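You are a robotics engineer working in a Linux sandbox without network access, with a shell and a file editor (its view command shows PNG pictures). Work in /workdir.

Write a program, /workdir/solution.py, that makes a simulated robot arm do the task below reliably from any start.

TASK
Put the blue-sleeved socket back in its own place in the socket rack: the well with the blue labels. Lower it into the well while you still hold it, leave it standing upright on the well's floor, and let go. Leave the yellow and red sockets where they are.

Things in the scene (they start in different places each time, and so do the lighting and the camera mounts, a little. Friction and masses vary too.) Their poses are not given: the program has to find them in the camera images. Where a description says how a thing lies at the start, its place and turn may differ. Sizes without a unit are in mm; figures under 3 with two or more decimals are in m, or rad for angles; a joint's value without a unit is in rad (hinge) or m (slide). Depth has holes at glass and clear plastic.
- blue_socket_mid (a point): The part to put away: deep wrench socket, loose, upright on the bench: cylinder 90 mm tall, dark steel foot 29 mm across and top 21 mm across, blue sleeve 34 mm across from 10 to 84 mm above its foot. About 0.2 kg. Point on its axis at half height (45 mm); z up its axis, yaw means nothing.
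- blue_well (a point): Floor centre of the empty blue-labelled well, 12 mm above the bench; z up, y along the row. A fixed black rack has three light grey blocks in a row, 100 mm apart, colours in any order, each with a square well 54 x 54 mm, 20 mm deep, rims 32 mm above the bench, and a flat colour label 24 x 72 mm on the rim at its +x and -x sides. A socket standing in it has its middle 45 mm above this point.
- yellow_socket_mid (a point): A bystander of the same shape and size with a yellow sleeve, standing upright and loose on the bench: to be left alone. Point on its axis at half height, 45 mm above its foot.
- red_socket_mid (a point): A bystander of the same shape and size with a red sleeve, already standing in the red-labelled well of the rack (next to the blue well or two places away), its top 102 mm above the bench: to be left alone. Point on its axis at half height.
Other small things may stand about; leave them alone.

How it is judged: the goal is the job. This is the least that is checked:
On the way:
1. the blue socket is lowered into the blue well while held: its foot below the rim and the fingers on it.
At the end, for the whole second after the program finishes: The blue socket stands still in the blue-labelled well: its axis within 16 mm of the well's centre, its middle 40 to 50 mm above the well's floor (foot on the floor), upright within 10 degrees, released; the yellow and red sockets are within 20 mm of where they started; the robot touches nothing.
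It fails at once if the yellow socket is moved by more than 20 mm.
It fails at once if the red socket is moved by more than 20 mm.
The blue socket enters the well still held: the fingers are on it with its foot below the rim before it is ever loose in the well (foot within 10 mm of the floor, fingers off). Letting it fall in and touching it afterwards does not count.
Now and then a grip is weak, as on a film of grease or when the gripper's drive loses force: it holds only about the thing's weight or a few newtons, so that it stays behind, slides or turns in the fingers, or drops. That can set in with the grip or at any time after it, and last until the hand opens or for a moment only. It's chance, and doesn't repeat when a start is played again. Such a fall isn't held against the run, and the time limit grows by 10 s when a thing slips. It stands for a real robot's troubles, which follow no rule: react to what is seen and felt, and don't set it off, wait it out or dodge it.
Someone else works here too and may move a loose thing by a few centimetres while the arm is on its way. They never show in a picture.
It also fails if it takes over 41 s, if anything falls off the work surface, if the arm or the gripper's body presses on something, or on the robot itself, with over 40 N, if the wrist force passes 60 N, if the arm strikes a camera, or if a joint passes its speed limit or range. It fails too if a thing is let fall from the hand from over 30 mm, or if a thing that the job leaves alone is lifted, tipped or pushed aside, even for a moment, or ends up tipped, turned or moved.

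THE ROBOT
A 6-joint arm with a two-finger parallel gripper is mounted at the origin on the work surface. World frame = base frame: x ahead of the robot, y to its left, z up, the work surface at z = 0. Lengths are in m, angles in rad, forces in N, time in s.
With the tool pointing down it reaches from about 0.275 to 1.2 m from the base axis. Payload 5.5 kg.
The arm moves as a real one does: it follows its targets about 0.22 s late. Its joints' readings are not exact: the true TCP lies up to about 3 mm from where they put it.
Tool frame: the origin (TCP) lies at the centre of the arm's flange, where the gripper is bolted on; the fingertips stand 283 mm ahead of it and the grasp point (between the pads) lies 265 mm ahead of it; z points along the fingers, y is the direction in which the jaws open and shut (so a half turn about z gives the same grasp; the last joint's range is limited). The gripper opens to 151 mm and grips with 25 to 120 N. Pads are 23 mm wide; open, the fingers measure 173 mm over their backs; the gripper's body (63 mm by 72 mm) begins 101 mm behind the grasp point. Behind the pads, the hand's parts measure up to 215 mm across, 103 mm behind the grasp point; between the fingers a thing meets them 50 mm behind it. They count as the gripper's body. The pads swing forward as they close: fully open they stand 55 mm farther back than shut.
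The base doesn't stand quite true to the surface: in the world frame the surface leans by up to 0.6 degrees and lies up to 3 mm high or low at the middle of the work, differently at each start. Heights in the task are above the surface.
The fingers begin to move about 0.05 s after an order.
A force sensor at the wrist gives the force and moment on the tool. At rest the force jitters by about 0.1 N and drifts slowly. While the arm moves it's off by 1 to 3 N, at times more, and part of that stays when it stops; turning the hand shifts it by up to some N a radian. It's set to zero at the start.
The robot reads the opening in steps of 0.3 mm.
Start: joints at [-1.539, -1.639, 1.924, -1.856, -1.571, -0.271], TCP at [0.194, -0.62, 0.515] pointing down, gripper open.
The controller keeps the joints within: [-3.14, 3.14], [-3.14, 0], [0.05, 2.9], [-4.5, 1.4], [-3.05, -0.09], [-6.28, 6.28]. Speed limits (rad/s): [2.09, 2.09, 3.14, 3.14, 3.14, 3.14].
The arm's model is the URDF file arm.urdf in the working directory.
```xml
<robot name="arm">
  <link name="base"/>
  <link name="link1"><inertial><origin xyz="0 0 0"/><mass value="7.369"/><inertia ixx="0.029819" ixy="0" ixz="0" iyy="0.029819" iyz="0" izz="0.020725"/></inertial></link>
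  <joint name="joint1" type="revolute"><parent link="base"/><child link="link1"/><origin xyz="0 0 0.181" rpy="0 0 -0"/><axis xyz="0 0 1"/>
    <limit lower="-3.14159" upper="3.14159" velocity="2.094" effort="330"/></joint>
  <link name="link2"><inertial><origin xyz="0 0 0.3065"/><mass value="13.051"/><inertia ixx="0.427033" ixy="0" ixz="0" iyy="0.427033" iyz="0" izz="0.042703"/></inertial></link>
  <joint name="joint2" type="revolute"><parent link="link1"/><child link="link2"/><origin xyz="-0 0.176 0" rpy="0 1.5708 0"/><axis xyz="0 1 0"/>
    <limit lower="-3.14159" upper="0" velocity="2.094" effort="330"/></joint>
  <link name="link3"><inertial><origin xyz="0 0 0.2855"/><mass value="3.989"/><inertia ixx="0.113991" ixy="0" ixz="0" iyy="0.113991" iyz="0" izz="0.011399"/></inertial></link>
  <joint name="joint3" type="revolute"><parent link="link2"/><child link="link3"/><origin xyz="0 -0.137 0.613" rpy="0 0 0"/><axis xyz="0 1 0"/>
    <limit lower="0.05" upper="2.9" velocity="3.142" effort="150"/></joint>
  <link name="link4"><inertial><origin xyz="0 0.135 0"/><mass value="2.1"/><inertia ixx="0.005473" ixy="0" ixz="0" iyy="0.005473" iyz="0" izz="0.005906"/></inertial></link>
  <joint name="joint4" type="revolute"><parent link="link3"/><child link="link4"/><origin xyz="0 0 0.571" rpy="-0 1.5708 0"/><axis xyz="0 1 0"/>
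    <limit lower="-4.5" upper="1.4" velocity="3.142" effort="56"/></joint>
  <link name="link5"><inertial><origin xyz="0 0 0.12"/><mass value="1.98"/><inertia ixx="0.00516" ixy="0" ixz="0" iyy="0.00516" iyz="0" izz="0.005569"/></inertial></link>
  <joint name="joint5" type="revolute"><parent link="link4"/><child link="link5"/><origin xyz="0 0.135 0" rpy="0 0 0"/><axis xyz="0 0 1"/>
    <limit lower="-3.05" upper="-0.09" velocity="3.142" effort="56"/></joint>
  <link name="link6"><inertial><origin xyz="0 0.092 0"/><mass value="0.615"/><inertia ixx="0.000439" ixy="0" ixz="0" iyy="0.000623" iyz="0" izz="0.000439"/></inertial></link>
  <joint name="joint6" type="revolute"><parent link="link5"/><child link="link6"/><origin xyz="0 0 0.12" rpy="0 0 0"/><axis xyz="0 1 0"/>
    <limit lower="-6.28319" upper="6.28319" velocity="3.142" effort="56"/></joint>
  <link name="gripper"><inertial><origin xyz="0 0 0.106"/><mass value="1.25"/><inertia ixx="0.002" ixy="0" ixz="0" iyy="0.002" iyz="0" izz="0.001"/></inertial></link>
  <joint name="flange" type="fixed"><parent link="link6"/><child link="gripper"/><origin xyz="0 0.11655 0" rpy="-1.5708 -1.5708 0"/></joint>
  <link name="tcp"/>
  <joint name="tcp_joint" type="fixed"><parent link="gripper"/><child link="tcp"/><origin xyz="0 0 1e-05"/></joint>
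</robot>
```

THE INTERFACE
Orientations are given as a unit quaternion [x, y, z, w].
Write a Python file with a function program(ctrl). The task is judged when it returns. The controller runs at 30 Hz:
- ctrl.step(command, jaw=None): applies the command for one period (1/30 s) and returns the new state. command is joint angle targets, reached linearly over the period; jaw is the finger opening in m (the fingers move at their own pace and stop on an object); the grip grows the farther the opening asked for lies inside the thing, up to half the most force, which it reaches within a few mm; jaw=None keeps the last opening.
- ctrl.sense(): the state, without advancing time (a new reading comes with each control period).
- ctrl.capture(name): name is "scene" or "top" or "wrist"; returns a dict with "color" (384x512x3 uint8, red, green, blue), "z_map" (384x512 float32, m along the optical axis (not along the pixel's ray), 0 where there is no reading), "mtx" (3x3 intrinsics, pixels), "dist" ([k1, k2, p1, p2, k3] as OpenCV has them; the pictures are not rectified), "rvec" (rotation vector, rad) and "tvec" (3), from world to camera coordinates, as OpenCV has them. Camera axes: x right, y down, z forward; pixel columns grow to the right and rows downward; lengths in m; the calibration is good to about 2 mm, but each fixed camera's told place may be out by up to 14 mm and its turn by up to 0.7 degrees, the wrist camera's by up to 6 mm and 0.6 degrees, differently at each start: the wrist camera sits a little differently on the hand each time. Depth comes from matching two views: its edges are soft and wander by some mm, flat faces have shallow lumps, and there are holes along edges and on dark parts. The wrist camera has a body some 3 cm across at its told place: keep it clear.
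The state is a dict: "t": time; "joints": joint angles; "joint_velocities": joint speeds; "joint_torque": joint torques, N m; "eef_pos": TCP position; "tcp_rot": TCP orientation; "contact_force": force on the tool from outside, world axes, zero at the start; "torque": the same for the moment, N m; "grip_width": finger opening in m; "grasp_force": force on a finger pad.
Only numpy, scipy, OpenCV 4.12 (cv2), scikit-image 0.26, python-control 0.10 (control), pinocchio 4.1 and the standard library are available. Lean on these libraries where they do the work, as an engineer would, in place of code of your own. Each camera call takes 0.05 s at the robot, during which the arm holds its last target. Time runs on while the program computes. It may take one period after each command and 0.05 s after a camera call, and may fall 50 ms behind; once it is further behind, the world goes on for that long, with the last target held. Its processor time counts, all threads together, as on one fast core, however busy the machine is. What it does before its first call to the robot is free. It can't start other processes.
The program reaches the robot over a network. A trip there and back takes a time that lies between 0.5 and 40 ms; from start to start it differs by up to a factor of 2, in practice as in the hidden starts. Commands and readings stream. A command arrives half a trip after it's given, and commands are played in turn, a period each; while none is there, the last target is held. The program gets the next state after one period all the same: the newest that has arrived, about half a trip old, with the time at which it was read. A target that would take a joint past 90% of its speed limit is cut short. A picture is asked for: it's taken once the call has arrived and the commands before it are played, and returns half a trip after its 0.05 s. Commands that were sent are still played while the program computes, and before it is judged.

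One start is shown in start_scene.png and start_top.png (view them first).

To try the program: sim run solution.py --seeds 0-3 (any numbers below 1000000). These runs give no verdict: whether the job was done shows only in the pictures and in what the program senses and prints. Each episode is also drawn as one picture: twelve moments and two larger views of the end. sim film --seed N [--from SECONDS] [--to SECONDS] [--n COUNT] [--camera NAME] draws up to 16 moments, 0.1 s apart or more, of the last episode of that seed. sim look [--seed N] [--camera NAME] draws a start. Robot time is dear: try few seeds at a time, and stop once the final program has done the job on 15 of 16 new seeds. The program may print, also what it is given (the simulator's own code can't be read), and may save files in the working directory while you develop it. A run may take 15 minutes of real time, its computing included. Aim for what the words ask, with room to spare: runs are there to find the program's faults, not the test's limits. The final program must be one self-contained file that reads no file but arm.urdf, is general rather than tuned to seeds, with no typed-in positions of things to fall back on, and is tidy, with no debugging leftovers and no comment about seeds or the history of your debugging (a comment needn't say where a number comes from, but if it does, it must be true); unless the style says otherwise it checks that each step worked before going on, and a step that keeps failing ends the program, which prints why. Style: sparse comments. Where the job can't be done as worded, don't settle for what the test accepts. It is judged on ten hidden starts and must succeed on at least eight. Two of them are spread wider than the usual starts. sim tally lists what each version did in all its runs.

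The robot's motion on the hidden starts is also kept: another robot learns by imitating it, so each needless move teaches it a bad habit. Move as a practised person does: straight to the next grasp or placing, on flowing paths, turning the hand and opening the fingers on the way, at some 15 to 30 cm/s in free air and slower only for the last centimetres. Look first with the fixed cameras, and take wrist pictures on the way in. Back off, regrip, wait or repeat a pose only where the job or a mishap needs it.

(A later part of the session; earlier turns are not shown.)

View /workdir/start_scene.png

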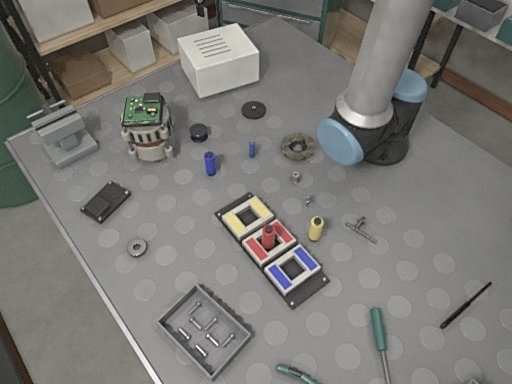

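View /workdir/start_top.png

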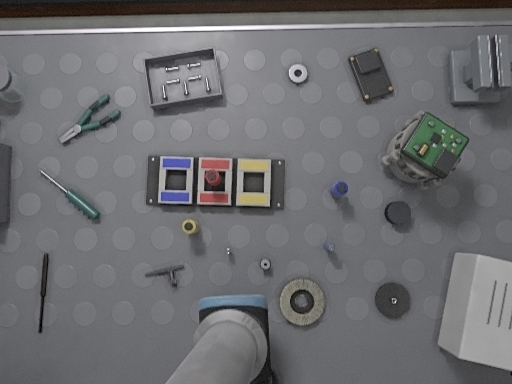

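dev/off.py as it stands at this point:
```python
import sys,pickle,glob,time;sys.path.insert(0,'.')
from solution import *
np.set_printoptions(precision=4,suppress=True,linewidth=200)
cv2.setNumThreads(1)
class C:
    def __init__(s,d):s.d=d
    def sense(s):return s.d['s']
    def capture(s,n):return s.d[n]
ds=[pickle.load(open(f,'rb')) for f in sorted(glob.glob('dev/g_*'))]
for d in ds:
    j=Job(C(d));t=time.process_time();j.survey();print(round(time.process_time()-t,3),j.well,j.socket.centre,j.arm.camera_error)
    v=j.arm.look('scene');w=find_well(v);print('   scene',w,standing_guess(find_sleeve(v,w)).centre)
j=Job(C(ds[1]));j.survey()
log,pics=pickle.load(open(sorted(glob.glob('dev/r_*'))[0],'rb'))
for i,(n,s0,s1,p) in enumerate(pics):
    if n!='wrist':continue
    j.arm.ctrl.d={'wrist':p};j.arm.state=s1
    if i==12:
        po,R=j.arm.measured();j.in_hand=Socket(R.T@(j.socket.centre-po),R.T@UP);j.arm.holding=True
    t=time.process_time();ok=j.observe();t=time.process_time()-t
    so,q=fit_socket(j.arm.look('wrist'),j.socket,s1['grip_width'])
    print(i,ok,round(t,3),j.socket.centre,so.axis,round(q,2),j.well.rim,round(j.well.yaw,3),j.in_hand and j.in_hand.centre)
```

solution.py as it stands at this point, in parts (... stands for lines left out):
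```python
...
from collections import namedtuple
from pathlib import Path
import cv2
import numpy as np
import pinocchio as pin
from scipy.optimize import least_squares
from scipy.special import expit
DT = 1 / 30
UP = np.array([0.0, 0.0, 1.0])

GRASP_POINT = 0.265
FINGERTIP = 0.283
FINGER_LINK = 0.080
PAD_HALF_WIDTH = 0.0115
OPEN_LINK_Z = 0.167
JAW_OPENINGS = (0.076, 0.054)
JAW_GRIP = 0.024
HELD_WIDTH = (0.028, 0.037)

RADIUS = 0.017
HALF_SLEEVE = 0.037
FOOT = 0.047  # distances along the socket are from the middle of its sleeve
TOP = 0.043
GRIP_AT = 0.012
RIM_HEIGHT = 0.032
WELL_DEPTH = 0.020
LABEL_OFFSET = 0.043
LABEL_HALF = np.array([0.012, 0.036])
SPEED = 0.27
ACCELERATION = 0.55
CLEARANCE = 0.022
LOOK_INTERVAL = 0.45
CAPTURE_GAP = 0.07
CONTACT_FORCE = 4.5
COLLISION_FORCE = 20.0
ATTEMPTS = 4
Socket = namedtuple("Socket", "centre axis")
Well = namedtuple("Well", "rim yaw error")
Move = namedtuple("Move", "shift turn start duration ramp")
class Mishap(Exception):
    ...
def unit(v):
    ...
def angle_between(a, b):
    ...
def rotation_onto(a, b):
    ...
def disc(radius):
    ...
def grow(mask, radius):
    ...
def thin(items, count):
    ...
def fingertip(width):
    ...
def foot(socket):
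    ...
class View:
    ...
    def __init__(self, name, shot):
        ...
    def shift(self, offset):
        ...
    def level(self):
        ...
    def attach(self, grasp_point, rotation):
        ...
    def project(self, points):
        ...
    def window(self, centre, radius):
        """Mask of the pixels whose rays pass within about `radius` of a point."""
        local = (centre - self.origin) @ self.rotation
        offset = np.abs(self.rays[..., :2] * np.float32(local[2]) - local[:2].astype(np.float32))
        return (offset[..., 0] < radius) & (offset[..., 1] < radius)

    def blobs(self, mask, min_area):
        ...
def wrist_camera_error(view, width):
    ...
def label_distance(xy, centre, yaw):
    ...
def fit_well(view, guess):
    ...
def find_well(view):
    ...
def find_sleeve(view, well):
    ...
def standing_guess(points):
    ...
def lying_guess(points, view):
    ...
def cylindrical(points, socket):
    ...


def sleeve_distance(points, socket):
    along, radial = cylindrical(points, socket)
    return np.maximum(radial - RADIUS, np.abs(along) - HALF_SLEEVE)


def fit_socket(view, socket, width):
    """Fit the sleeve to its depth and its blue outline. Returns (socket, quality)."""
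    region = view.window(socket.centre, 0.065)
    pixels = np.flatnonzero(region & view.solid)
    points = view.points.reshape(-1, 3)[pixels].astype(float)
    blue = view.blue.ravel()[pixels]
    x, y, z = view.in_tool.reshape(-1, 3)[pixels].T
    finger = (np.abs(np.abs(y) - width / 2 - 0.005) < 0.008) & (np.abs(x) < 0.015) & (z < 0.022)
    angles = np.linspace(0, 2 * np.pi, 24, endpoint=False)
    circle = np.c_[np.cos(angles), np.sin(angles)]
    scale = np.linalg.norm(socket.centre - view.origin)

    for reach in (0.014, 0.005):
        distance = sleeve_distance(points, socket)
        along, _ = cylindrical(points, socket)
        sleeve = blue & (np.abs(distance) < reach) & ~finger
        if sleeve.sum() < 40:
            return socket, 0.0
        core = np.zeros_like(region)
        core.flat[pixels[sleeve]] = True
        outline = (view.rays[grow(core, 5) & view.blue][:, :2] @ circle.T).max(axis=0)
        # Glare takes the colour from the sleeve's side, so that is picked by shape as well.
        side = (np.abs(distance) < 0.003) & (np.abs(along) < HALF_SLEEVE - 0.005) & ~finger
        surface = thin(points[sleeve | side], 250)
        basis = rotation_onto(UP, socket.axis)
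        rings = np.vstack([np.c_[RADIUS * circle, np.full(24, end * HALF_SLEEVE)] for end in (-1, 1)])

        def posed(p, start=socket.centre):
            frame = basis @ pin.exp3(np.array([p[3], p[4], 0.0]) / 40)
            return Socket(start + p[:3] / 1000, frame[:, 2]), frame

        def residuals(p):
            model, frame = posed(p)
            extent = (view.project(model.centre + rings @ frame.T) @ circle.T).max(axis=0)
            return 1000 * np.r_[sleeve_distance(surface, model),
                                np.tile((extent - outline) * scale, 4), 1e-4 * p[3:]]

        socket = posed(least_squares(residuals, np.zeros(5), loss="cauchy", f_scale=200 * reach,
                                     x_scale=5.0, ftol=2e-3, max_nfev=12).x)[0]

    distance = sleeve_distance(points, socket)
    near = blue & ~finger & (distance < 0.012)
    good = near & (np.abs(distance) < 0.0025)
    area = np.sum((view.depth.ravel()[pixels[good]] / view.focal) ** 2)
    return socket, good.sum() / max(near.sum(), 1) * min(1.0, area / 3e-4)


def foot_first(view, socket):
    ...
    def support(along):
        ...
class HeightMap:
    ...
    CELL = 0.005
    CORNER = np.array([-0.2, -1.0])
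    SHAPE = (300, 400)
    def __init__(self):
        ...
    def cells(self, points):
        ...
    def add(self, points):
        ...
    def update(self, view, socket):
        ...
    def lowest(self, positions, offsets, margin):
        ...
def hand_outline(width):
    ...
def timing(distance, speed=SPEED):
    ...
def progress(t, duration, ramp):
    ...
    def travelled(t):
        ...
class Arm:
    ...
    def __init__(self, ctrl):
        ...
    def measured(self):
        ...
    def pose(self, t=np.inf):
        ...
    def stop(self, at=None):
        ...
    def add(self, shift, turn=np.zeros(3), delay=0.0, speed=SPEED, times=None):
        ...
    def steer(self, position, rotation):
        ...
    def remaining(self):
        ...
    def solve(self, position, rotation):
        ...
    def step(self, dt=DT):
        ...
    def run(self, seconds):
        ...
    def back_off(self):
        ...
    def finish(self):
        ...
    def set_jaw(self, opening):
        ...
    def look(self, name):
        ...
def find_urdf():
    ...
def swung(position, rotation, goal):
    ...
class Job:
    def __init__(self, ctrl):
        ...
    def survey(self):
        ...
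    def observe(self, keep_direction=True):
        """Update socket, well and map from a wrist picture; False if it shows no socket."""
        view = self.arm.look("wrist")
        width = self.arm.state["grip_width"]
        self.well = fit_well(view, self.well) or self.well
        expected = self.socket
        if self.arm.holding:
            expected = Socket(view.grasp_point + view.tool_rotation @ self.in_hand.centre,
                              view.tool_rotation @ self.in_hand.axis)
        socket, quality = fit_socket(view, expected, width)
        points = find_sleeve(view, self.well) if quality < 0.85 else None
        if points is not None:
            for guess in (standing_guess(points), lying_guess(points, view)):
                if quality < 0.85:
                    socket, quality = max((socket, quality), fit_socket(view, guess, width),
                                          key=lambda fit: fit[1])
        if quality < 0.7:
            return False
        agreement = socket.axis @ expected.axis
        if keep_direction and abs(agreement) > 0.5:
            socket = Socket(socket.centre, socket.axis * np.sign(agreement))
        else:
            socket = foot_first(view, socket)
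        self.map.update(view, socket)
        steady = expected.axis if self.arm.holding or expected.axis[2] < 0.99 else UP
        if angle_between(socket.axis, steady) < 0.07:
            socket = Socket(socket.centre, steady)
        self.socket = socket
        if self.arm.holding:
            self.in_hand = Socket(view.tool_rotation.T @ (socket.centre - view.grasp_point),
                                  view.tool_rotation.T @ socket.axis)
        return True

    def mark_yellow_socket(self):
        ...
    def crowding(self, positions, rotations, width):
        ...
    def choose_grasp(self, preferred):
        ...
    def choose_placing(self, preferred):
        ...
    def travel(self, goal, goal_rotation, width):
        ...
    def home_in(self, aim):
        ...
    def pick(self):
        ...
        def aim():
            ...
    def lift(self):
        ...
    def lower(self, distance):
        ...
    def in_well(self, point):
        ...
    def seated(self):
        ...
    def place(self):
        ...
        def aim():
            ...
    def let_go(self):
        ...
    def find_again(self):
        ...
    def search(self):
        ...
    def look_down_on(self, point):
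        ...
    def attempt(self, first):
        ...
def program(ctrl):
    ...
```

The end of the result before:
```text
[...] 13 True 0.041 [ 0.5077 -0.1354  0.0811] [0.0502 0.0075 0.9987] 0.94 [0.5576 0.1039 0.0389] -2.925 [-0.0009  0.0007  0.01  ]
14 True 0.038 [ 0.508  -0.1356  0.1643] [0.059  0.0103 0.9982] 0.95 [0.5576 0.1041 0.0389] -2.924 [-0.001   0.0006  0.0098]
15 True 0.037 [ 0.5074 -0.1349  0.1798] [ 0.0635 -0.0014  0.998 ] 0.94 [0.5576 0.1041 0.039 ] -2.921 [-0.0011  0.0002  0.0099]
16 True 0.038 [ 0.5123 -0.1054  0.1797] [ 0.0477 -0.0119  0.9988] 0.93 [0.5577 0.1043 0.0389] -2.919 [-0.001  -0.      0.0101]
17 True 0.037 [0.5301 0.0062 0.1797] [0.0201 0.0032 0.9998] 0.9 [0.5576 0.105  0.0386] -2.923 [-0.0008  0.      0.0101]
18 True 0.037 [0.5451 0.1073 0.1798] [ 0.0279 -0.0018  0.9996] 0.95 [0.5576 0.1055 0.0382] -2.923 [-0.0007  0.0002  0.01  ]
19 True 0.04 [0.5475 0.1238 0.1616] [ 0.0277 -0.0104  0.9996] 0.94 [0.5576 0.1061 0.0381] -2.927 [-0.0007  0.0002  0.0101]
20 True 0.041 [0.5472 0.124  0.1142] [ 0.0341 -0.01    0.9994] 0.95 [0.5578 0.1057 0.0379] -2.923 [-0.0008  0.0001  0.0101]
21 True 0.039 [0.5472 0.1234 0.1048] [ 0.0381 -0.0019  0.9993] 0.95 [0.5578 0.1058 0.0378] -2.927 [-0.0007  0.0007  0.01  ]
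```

```bash
cd /workdir; python3 - <<'E'
s=open('solution.py').read()
s=s.replace("OPEN_LINK_Z = 0.167","OPEN_LINK_Z = 0.170")
a=s.index("        # Glare takes");b=s.index("    distance = sleeve_distance(points, socket)\n    near")
s=s[:a]+'''        # Glare takes the colour from the sleeve's side, so that is picked by shape as well.
        side = (sleeve | (np.abs(distance) < 0.003) & ~finger) & (np.abs(along) < HALF_SLEEVE - 0.008)
        side = thin(points[side], 200)
        ends = thin(points[sleeve & (np.abs(along) > HALF_SLEEVE - 0.008)], 100)
        basis = rotation_onto(UP, socket.axis)

        def posed(p, start=socket.centre):
            frame = basis @ pin.exp3(np.array([p[3], p[4], 0.0]) / 40 * tilting)
            return Socket(start + p[:3] / 1000, frame[:, 2]), frame

        def residuals(p):
            model, frame = posed(p)
            extent = (view.project(model.centre + rings @ frame.T) @ circle.T).max(axis=0)
            # Depth is rounded off at the ends: good for their place but not for the tilt.
            end = np.mean(sleeve_distance(ends, model)) if len(ends) else 0.0
            return np.r_[1000 * sleeve_distance(side, model), np.full(40, 1000 * end),
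                         np.tile(1000 * (extent - outline) * scale + p[5], 4), 0.3 * p[3:5], 3 * p[5]]

        socket = posed(least_squares(residuals, np.zeros(6), loss="cauchy", f_scale=200 * reach,
                                     x_scale=5.0, ftol=2e-3, max_nfev=12).x)[0]

'''+s[b:]
s=s.replace("    scale = np.linalg.norm(socket.centre - view.origin)\n","    rings = np.vstack([np.c_[RADIUS * circle, np.full(24, end * HALF_SLEEVE)] for end in (-1, 1)])\n    scale = np.linalg.norm(socket.centre - view.origin)\n")
s=s.replace("def fit_socket(view, socket, width):","def fit_socket(view, socket, width, tilting=True):")
open('solution.py','w').write(s)
E
OMP_NUM_THREADS=1 python3 dev/off.py | tail -21
```

```text
1 False 0.086 [ 0.5027 -0.1161  0.0501] [0. 0. 1.] 0.0 [0.5479 0.1242 0.0326] -2.915 None
2 False 0.015 [ 0.5027 -0.1161  0.0501] [0. 0. 1.] 0.0 [0.5479 0.1242 0.0326] -2.915 None
3 True 0.083 [ 0.5089 -0.1386  0.0501] [ 0.0084 -0.0223  0.9997] 0.9 [0.5479 0.1242 0.0326] -2.915 None
4 True 0.062 [ 0.5065 -0.1374  0.0515] [ 0.056  -0.0211  0.9982] 0.87 [0.5479 0.1242 0.0326] -2.915 None
5 True 0.056 [ 0.5045 -0.1388  0.0513] [0.1351 0.0383 0.9901] 0.86 [0.5574 0.1046 0.0365] -2.919 None
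6 True 0.042 [ 0.5048 -0.1391  0.052 ] [0.0583 0.0228 0.998 ] 0.89 [0.5575 0.1043 0.0364] -2.923 None
7 True 0.048 [ 0.5071 -0.138   0.051 ] [ 0.0356 -0.001   0.9994] 0.92 [0.5577 0.1039 0.0363] -2.925 None
8 True 0.047 [ 0.5073 -0.1382  0.0509] [ 0.0297 -0.0098  0.9995] 0.93 [0.5577 0.1039 0.0363] -2.925 None
9 True 0.05 [ 0.5078 -0.1388  0.0507] [0.019  0.0079 0.9998] 0.94 [0.5577 0.1039 0.0363] -2.925 None
10 True 0.042 [ 0.508  -0.1386  0.0505] [ 0.0129 -0.0016  0.9999] 0.93 [0.5577 0.1039 0.0363] -2.925 None
11 True 0.042 [ 0.508  -0.1388  0.0502] [0.0055 0.0048 1.    ] 0.94 [0.5577 0.1039 0.0363] -2.925 None
12 True 0.047 [ 0.5088 -0.1356  0.0503] [0.0128 0.0126 0.9998] 0.96 [0.5577 0.1039 0.0363] -2.925 [-0.0005  0.0005  0.0121]
13 True 0.053 [ 0.5078 -0.1352  0.0786] [0.0182 0.007  0.9998] 0.95 [0.5577 0.1039 0.0363] -2.925 [-0.0008  0.0004  0.0125]
14 True 0.054 [ 0.5083 -0.1352  0.1624] [ 0.017  -0.0006  0.9999] 0.96 [0.5576 0.1041 0.0364] -2.924 [-0.0007  0.0001  0.0117]
15 True 0.049 [ 0.5079 -0.1348  0.1778] [0.0158 0.0053 0.9999] 0.97 [0.5576 0.1041 0.0365] -2.922 [-0.0007  0.0001  0.0118]
16 True 0.056 [ 0.5127 -0.1056  0.1777] [0.0122 0.0013 0.9999] 0.95 [0.5577 0.1044 0.0363] -2.922 [-0.0006  0.0002  0.012 ]
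17 True 0.05 [0.5301 0.0062 0.1775] [0.0147 0.0011 0.9999] 0.93 [0.5577 0.1049 0.036 ] -2.917 [-0.0008 -0.      0.0122]
18 True 0.054 [0.5453 0.1075 0.1773] [ 0.0104 -0.0017  0.9999] 0.97 [0.5576 0.1055 0.0356] -2.923 [-0.0005  0.      0.0125]
19 True 0.051 [0.5476 0.1235 0.1594] [0.0039 0.0088 1.    ] 0.96 [0.5576 0.1061 0.0355] -2.927 [-0.0006  0.0004  0.0123]
20 True 0.049 [0.5474 0.1238 0.112 ] [0.0115 0.0054 0.9999] 0.96 [0.5578 0.1059 0.0353] -2.927 [-0.0006  0.0003  0.0124]
21 True 0.047 [0.5474 0.1234 0.1025] [0.008  0.0166 0.9998] 0.96 [0.5579 0.1058 0.0352] -2.928 [-0.0006  0.0007  0.0122]
```

```bash
cd /workdir; python3 - <<'E'
s=open('solution.py').read()
s=s.replace("def fit_socket(view, socket, width, tilting=True):","def fit_socket(view, socket, width, loose):")
s=s.replace("""    for reach in (0.014, 0.005):
""","""    for reach in (0.014, 0.005):
        # A loose socket cannot rest at a small tilt.
        tilting = not (loose and reach < 0.01 and abs(socket.axis[2]) > np.cos(np.radians(14)))
        if not tilting:
            socket = Socket(socket.centre, UP)
""")
s=s.replace("fit_socket(view, expected, width)","fit_socket(view, expected, width, loose)").replace("fit_socket(view, guess, width),","fit_socket(view, guess, width, loose),")
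s=s.replace("""        width = self.arm.state["grip_width"]
        self.well""","""        width, loose = self.arm.state["grip_width"], not self.arm.holding
        self.well""")
s=s.replace("""        steady = expected.axis if self.arm.holding or expected.axis[2] < 0.99 else UP
        if angle_between(socket.axis, steady) < 0.07:
            socket = Socket(socket.centre, steady)
""","""        if angle_between(socket.axis, expected.axis) < 0.05:
            socket = Socket(socket.centre, expected.axis)
""")
s=s.replace("""        local = (centre - self.origin) @ self.rotation
        offset = np.abs(self.rays[..., :2] * np.float32(local[2]) - local[:2].astype(np.float32))
        return (offset[..., 0] < radius) & (offset[..., 1] < radius)
""","""        x, y, z = (centre - self.origin) @ self.rotation
        rows, columns = self.depth.shape
        return np.outer(np.abs(self.rays[:, columns // 2, 1] * z - y) < radius,
                        np.abs(self.rays[rows // 2, :, 0] * z - x) < radius)
""")
s=s.replace("quality < 0.85","quality < 0.8")
open('solution.py','w').write(s)
E
sed -i "s/s1\['grip_width'\])/s1['grip_width'],i<12)/" dev/off.py
OMP_NUM_THREADS=1 python3 -m cProfile -s tottime dev/off.py | head -65|tail -53
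```

```text
1 False 0.096 [ 0.5027 -0.1161  0.0501] [0. 0. 1.] 0.0 [0.5479 0.1242 0.0326] -2.915 None
2 False 0.011 [ 0.5027 -0.1161  0.0501] [0. 0. 1.] 0.0 [0.5479 0.1242 0.0326] -2.915 None
3 True 0.057 [ 0.5083 -0.1381  0.0486] [0. 0. 1.] 0.89 [0.5479 0.1242 0.0326] -2.915 None
4 True 0.071 [ 0.5065 -0.1373  0.0519] [0. 0. 1.] 0.87 [0.5479 0.1242 0.0326] -2.915 None
5 True 0.068 [ 0.5072 -0.138   0.051 ] [0. 0. 1.] 0.85 [0.5574 0.1044 0.0365] -2.922 None
6 True 0.059 [ 0.5063 -0.138   0.0518] [0. 0. 1.] 0.87 [0.5575 0.1041 0.0364] -2.922 None
7 True 0.059 [ 0.5072 -0.1379  0.0511] [0. 0. 1.] 0.92 [0.5577 0.1039 0.0363] -2.926 None
8 True 0.059 [ 0.5074 -0.1382  0.0509] [0. 0. 1.] 0.93 [0.5577 0.1039 0.0363] -2.926 None
9 True 0.06 [ 0.5078 -0.1388  0.0509] [0. 0. 1.] 0.94 [0.5577 0.1039 0.0363] -2.926 None
10 True 0.053 [ 0.5081 -0.1386  0.0506] [0. 0. 1.] 0.93 [0.5577 0.1039 0.0363] -2.926 None
11 True 0.048 [ 0.508  -0.1387  0.0502] [0. 0. 1.] 0.94 [0.5577 0.1039 0.0363] -2.926 None
12 True 0.051 [ 0.5088 -0.1356  0.0503] [0.0124 0.0127 0.9998] 0.96 [0.5577 0.1039 0.0363] -2.926 [-0.0005  0.0004  0.0121]
13 True 0.062 [ 0.5079 -0.1352  0.079 ] [0.0191 0.0075 0.9998] 0.94 [0.5577 0.1039 0.0363] -2.926 [-0.0007  0.0004  0.0121]
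14 True 0.057 [ 0.5083 -0.1352  0.162 ] [ 0.0155 -0.0011  0.9999] 0.96 [0.5575 0.1041 0.0364] -2.925 [-0.0007  0.0002  0.0121]
15 True 0.059 [ 0.5078 -0.1348  0.1777] [0.0158 0.0053 0.9999] 0.97 [0.5577 0.104  0.0365] -2.923 [-0.0007  0.0001  0.0119]
16 True 0.061 [ 0.5127 -0.1056  0.1777] [0.0122 0.0013 0.9999] 0.95 [0.5577 0.1043 0.0363] -2.916 [-0.0006  0.0002  0.012 ]
17 True 0.058 [0.5301 0.0062 0.1775] [0.0147 0.0011 0.9999] 0.93 [0.5577 0.1048 0.036 ] -2.92 [-0.0008 -0.      0.0122]
18 True 0.06 [0.5453 0.1075 0.1773] [ 0.0104 -0.0017  0.9999] 0.97 [0.5576 0.1055 0.0356] -2.923 [-0.0005  0.      0.0125]
19 True 0.06 [0.5476 0.1235 0.1594] [0.0039 0.0088 1.    ] 0.96 [0.5576 0.1061 0.0355] -2.927 [-0.0006  0.0004  0.0123]
20 True 0.054 [0.5474 0.1238 0.112 ] [0.0115 0.0054 0.9999] 0.96 [0.5579 0.1056 0.0353] -2.922 [-0.0006  0.0003  0.0124]
21 True 0.06 [0.5474 0.1234 0.1025] [0.008  0.0166 0.9998] 0.96 [0.5578 0.1057 0.0352] -2.927 [-0.0006  0.0007  0.0122]
         1207782 function calls (1190479 primitive calls) in 5.265 seconds

   Ordered by: internal time

   ncalls  tottime  percall  cumtime  percall filename:lineno(function)
        7    0.424    0.061    0.424    0.061 {built-in method _pickle.load}
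     6367    0.273    0.000    0.368    0.000 solution.py:254(cylindrical)
       62    0.238    0.004    0.238    0.004 {multiply}
    90/86    0.211    0.002    0.220    0.003 {built-in method _imp.create_dynamic}
       33    0.164    0.005    0.450    0.014 solution.py:352(update)
       62    0.132    0.002    0.697    0.011 solution.py:91(__init__)
       42    0.129    0.003    1.398    0.033 solution.py:265(fit_socket)
      495    0.102    0.000    0.102    0.000 {built-in method marshal.loads}
     3491    0.099    0.000    0.138    0.000 _index_tricks_impl.py:344(__getitem__)
     3068    0.098    0.000    0.631    0.000 solution.py:301(residuals)
      118    0.093    0.001    0.093    0.001 {split}
      997    0.090    0.000    0.141    0.000 solution.py:204(<lambda>)
        7    0.086    0.012    0.102    0.015 solution.py:159(wrist_camera_error)
     6367    0.081    0.000    0.081    0.000 {built-in method numpy._core._multiarray_umath.c_einsum}
    13424    0.077    0.000    0.077    0.000 {method 'reduce' of 'numpy.ufunc' objects}
     7028    0.073    0.000    0.073    0.000 {method 'astype' of 'numpy.ndarray' objects}
      166    0.068    0.000    0.068    0.000 {dilate}
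       62    0.066    0.001    0.066    0.001 {merge}
     1163    0.062    0.000    0.065    0.000 solution.py:177(label_distance)
       62    0.062    0.001    0.062    0.001 {cvtColor}
      167    0.059    0.000    0.059    0.000 {transform}
     3144    0.056    0.000    0.065    0.000 solution.py:297(posed)
       66    0.055    0.001    0.140    0.002 solution.py:344(cells)
       34    0.055    0.002    0.398    0.012 solution.py:184(fit_well)
       13    0.052    0.004    0.065    0.005 solution.py:119(level)
       62    0.051    0.001    0.051    0.001 {morphologyEx}
       33    0.051    0.002    0.051    0.002 {method 'at' of 'numpy.ufunc' objects}
```

```bash
cd /workdir; cat > dev/trace.py <<'E'

np.set_printoptions(precision=4,suppress=True,linewidth=200)
_obs=Job.observe
def _o(self,*a,**k):
    r=_obs(self,*a,**k);s=self.arm.state
    print('%.2f obs'%s['t'],r,self.socket.centre,self.socket.axis.round(2),'well',self.well.rim,'hand',self.arm.measured()[0],'in',self.in_hand.centre if self.arm.holding else '', 'w%.4f F%.0f'%(s['grip_width'],s['grasp_force']))
    return r
Job.observe=_o
E
cat > dev/go.sh <<'E'
cd /workdir; cat solution.py dev/trace.py $2 dev/rec.py > dev/t.py; sim run dev/t.py --seeds $1
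E
cat > dev/plot.py <<'E'
import pickle,sys,cv2,numpy as np
from scipy.spatial.transform import Rotation as Ro
rows=[]
for f in sys.argv[1:]:
    log,pics=pickle.load(open(f,'rb'))
    t=np.array([l[2]['t'] for l in log]);P=np.array([l[2]['eef_pos']+Ro.from_quat(l[2]['tcp_rot']).apply([0,0,.265]) for l in log])
    k=np.r_[True,np.diff(t)>0];t=t[k];P=P[k];F=np.array([l[2]['contact_force'][2] for l in log])[k];w=np.array([l[2]['grip_width'] for l in log])[k]
    v=np.linalg.norm(np.gradient(P,t,axis=0),axis=1)
    im=np.full((360,1600,3),255,'u1');sc=1000/max(t[-1],12)
    for g in range(4): im[340-g*100]=220
    for g in range(int(t[-1])+1): im[:,int(g*sc)]=220
    for y,c in((v,(0,0,255)),(P[:,2],(255,0,0)),(F/100+.05,(0,160,0)),(w,(0,0,0))): cv2.polylines(im,[np.c_[t*sc,340-y*1000].astype('i4')],0,c,1,16)
    for p in pics: cv2.circle(im,(int(p[2]['t']*sc),350),3,(0,0,0),-1)
    d=np.r_[0,np.cumsum(np.linalg.norm(np.diff(P[:,:2],axis=0),axis=1))]
    cv2.polylines(im,[np.c_[1020+d*500,340-P[:,2]*500].astype('i4')],0,(160,0,160),1,16)
    rows.append(im)
cv2.imwrite('dev/p.png',np.vstack(rows))
E
bash dev/go.sh 0-2; python3 dev/plot.py $(ls -t dev/r_*|head -3)
```

View /workdir/dev/p.png

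```text
seed 0: ran (10.22 s, 0.22 s of it while the program computed)
  peaks (forces smoothed over 0.04 s; joint_speed as a share of its limit): {'wrist_N': 9.3, 'joint_speed': 0.32}
  printed:
    1.62 obs False [0.5183 0.0042 0.0494] [0. 0. 1.] well [ 0.592  -0.2053  0.0315] hand [ 0.3026 -0.4135  0.2416] in  w0.0760 F0
    2.17 obs False [0.5183 0.0042 0.0494] [0. 0. 1.] well [ 0.5855 -0.206   0.0385] hand [ 0.3695 -0.2851  0.2142] in  w0.0760 F0
    2.73 obs True [0.5093 0.0015 0.0527] [0. 0. 1.] well [ 0.5848 -0.2061  0.0368] hand [ 0.4403 -0.1489  0.1843] in  w0.0760 F0
    3.13 obs True [ 0.5075 -0.0001  0.0533] [0. 0. 1.] well [ 0.5843 -0.2057  0.0357] hand [ 0.4854 -0.0544  0.1649] in  w0.0760 F0
    3.50 obs True [0.5079 0.0001 0.0529] [0. 0. 1.] well [ 0.5843 -0.2057  0.0357] hand [ 0.5063 -0.0047  0.146 ] in  w0.0760 F0
    4.07 obs True [ 0.508  -0.0005  0.0531] [0. 0. 1.] well [ 0.5843 -0.2057  0.0357] hand [0.5081 0.     0.0794] in  w0.0760 F0
    5.24 obs True [ 0.5076 -0.0003  0.0695] [ 0. -0.  1.] well [ 0.5843 -0.2057  0.0357] hand [ 0.5076 -0.0004  0.08  ] in [-0.     -0.      0.0125] w0.0321 F48
    5.86 obs True [ 0.5168 -0.0235  0.133 ] [ 0. -0.  1.] well [ 0.5843 -0.2065  0.0356] hand [ 0.5158 -0.0212  0.1424] in [-0.     -0.0003  0.012 ] w0.0321 F47
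    6.39 obs True [ 0.5637 -0.1484  0.1656] [-0.  0.  1.] well [ 0.5851 -0.2056  0.0364] hand [ 0.5622 -0.1442  0.1794] in [0.0001 0.0002 0.0125] w0.0321 F47
    7.49 obs True [ 0.5852 -0.2046  0.0638] [ 0. -0.  1.] well [ 0.5857 -0.2068  0.0372] hand [ 0.5849 -0.2052  0.0763] in [-0.0001 -0.0007  0.0124] w0.0323 F47
    8.63 obs True [ 0.585  -0.2046  0.0638] [ 0. -0.  1.] well [ 0.5855 -0.206   0.0372] hand [ 0.5854 -0.2056  0.1398] in  w0.0539 F0
    Done: the blue socket stands in the blue well.
    end t 8.9 /workdir/dev/r_18003336.pkl
seed 1: ran (10.53 s, 0.28 s of it while the program computed)
  peaks (forces smoothed over 0.04 s; joint_speed as a share of its limit): {'wrist_N': 21.96, 'joint_speed': 0.26}
  printed:
    1.14 obs False [ 0.5027 -0.1161  0.0501] [0. 0. 1.] well [0.5479 0.1242 0.0326] hand [ 0.2557 -0.521   0.2503] in  w0.0760 F0
    1.68 obs True [ 0.509  -0.1383  0.0241] [0. 0. 1.] well [0.5479 0.1242 0.0326] hand [ 0.3314 -0.398   0.2281] in  w0.0760 F0
    2.32 obs True [ 0.5088 -0.1375  0.0354] [0. 0. 1.] well [0.5479 0.1242 0.0326] hand [ 0.4104 -0.286   0.1815] in  w0.0760 F0
    2.75 obs True [ 0.5083 -0.1373  0.0505] [0. 0. 1.] well [0.5479 0.1242 0.0326] hand [ 0.4742 -0.1962  0.1493] in  w0.0760 F0
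    3.12 obs True [ 0.5082 -0.1382  0.0511] [0. 0. 1.] well [0.5479 0.1242 0.0326] hand [ 0.5052 -0.1435  0.1336] in  w0.0760 F0
    3.69 obs True [ 0.5081 -0.1386  0.0505] [0. 0. 1.] well [0.5479 0.1242 0.0326] hand [ 0.5084 -0.1383  0.0775] in  w0.0760 F0
    4.89 obs True [ 0.508  -0.1388  0.0681] [ 0. -0.  1.] well [0.5479 0.1242 0.0326] hand [ 0.5078 -0.1384  0.0774] in [0.0003 0.0003 0.0124] w0.0318 F61
    5.53 obs True [ 0.508  -0.1387  0.1298] [ 0. -0.  1.] well [0.5479 0.1242 0.0326] hand [ 0.508  -0.1385  0.1398] in [-0.      0.0003  0.0124] w0.0318 F61
    6.10 obs True [ 0.5179 -0.0778  0.1624] [ 0. -0.  1.] well [0.5579 0.1044 0.0365] hand [ 0.5173 -0.0815  0.1752] in [0.     0.0003 0.0125] w0.0318 F61
    6.64 obs True [0.5456 0.0488 0.1336] [ 0.03 -0.05  1.  ] well [0.5579 0.1044 0.036 ] hand [0.5449 0.0444 0.1473] in [-0.0003 -0.001   0.0126] w0.0318 F61
    7.81 obs True [0.5585 0.1033 0.0623] [-0.03  0.05  1.  ] well [0.5579 0.1051 0.0352] hand [0.5577 0.1041 0.075 ] in [0.0001 0.0003 0.0126] w0.0318 F61
    8.94 obs True [0.5613 0.101  0.0621] [0. 0. 1.] well [0.5574 0.106  0.0357] hand [0.5583 0.104  0.1384] in  w0.0539 F0
    Done: the blue socket stands in the blue well.
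    end t 9.2167 /workdir/dev/r_18003244.pkl
seed 2: ran (10.77 s, 0.15 s of it while the program computed)
  peaks (forces smoothed over 0.04 s; joint_speed as a share of its limit): {'wrist_N': 33.02, 'joint_speed': 0.39}; upsets: ['blue_socket was moved 19 mm at 3.5 s']
  printed:
    2.17 obs False [0.4376 0.1932 0.0469] [0. 0. 1.] well [0.5986 0.0839 0.0314] hand [ 0.3028 -0.2609  0.2261] in  w0.0760 F0
    2.75 obs False [0.4376 0.1932 0.0469] [0. 0. 1.] well [0.5986 0.0839 0.0314] hand [ 0.3473 -0.1138  0.2003] in  w0.0760 F0
    3.33 obs True [0.4271 0.1885 0.0489] [0. 0. 1.] well [0.5986 0.0839 0.0314] hand [0.3913 0.0329 0.175 ] in  w0.0760 F0
    3.71 obs True [0.4424 0.1795 0.0502] [0. 0. 1.] well [0.5862 0.0793 0.0347] hand [0.4163 0.1266 0.1592] in  w0.0760 F0
    4.09 obs True [0.4428 0.1788 0.0498] [0. 0. 1.] well [0.5861 0.0784 0.0348] hand [0.4293 0.1806 0.1424] in  w0.0760 F0
    4.67 obs True [0.4424 0.1785 0.0497] [0. 0. 1.] well [0.5856 0.0789 0.0351] hand [0.4428 0.1789 0.0771] in  w0.0760 F0
    5.87 obs True [0.4423 0.178  0.066 ] [0. 0. 1.] well [0.5856 0.0783 0.0351] hand [0.442  0.1785 0.0756] in [0.0001 0.0005 0.0126] w0.0318 F61
    6.45 obs True [0.463  0.1639 0.1054] [0. 0. 1.] well [0.5867 0.0779 0.035 ] hand [0.4594 0.1667 0.1176] in [-0.0001  0.0005  0.0124] w0.0318 F61
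    6.83 obs True [0.5359 0.114  0.1056] [ 0. -0.  1.] well [0.5873 0.0784 0.0347] hand [0.5303 0.1182 0.1182] in [0.0002 0.0007 0.0125] w0.0318 F61
    8.01 obs True [0.5874 0.0785 0.0613] [-0.  0.  1.] well [0.5869 0.0799 0.0347] hand [0.587  0.0791 0.0739] in [-0.0001  0.0006  0.0125] w0.0318 F62
    9.16 obs True [0.5892 0.0784 0.0614] [-0.  0.  1.] well [0.5866 0.0796 0.0344] hand [0.5876 0.079  0.1365] in  w0.0539 F0
    Done: the blue socket stands in the blue well.
    end t 9.4417 /workdir/dev/r_18005179.pkl
seed 0 drawn, picture: /workdir/pics/film_10_0.png
seed 1 drawn, picture: /workdir/pics/film_10_1.png
seed 2 drawn, picture: /workdir/pics/film_10_2.png
3 run
```

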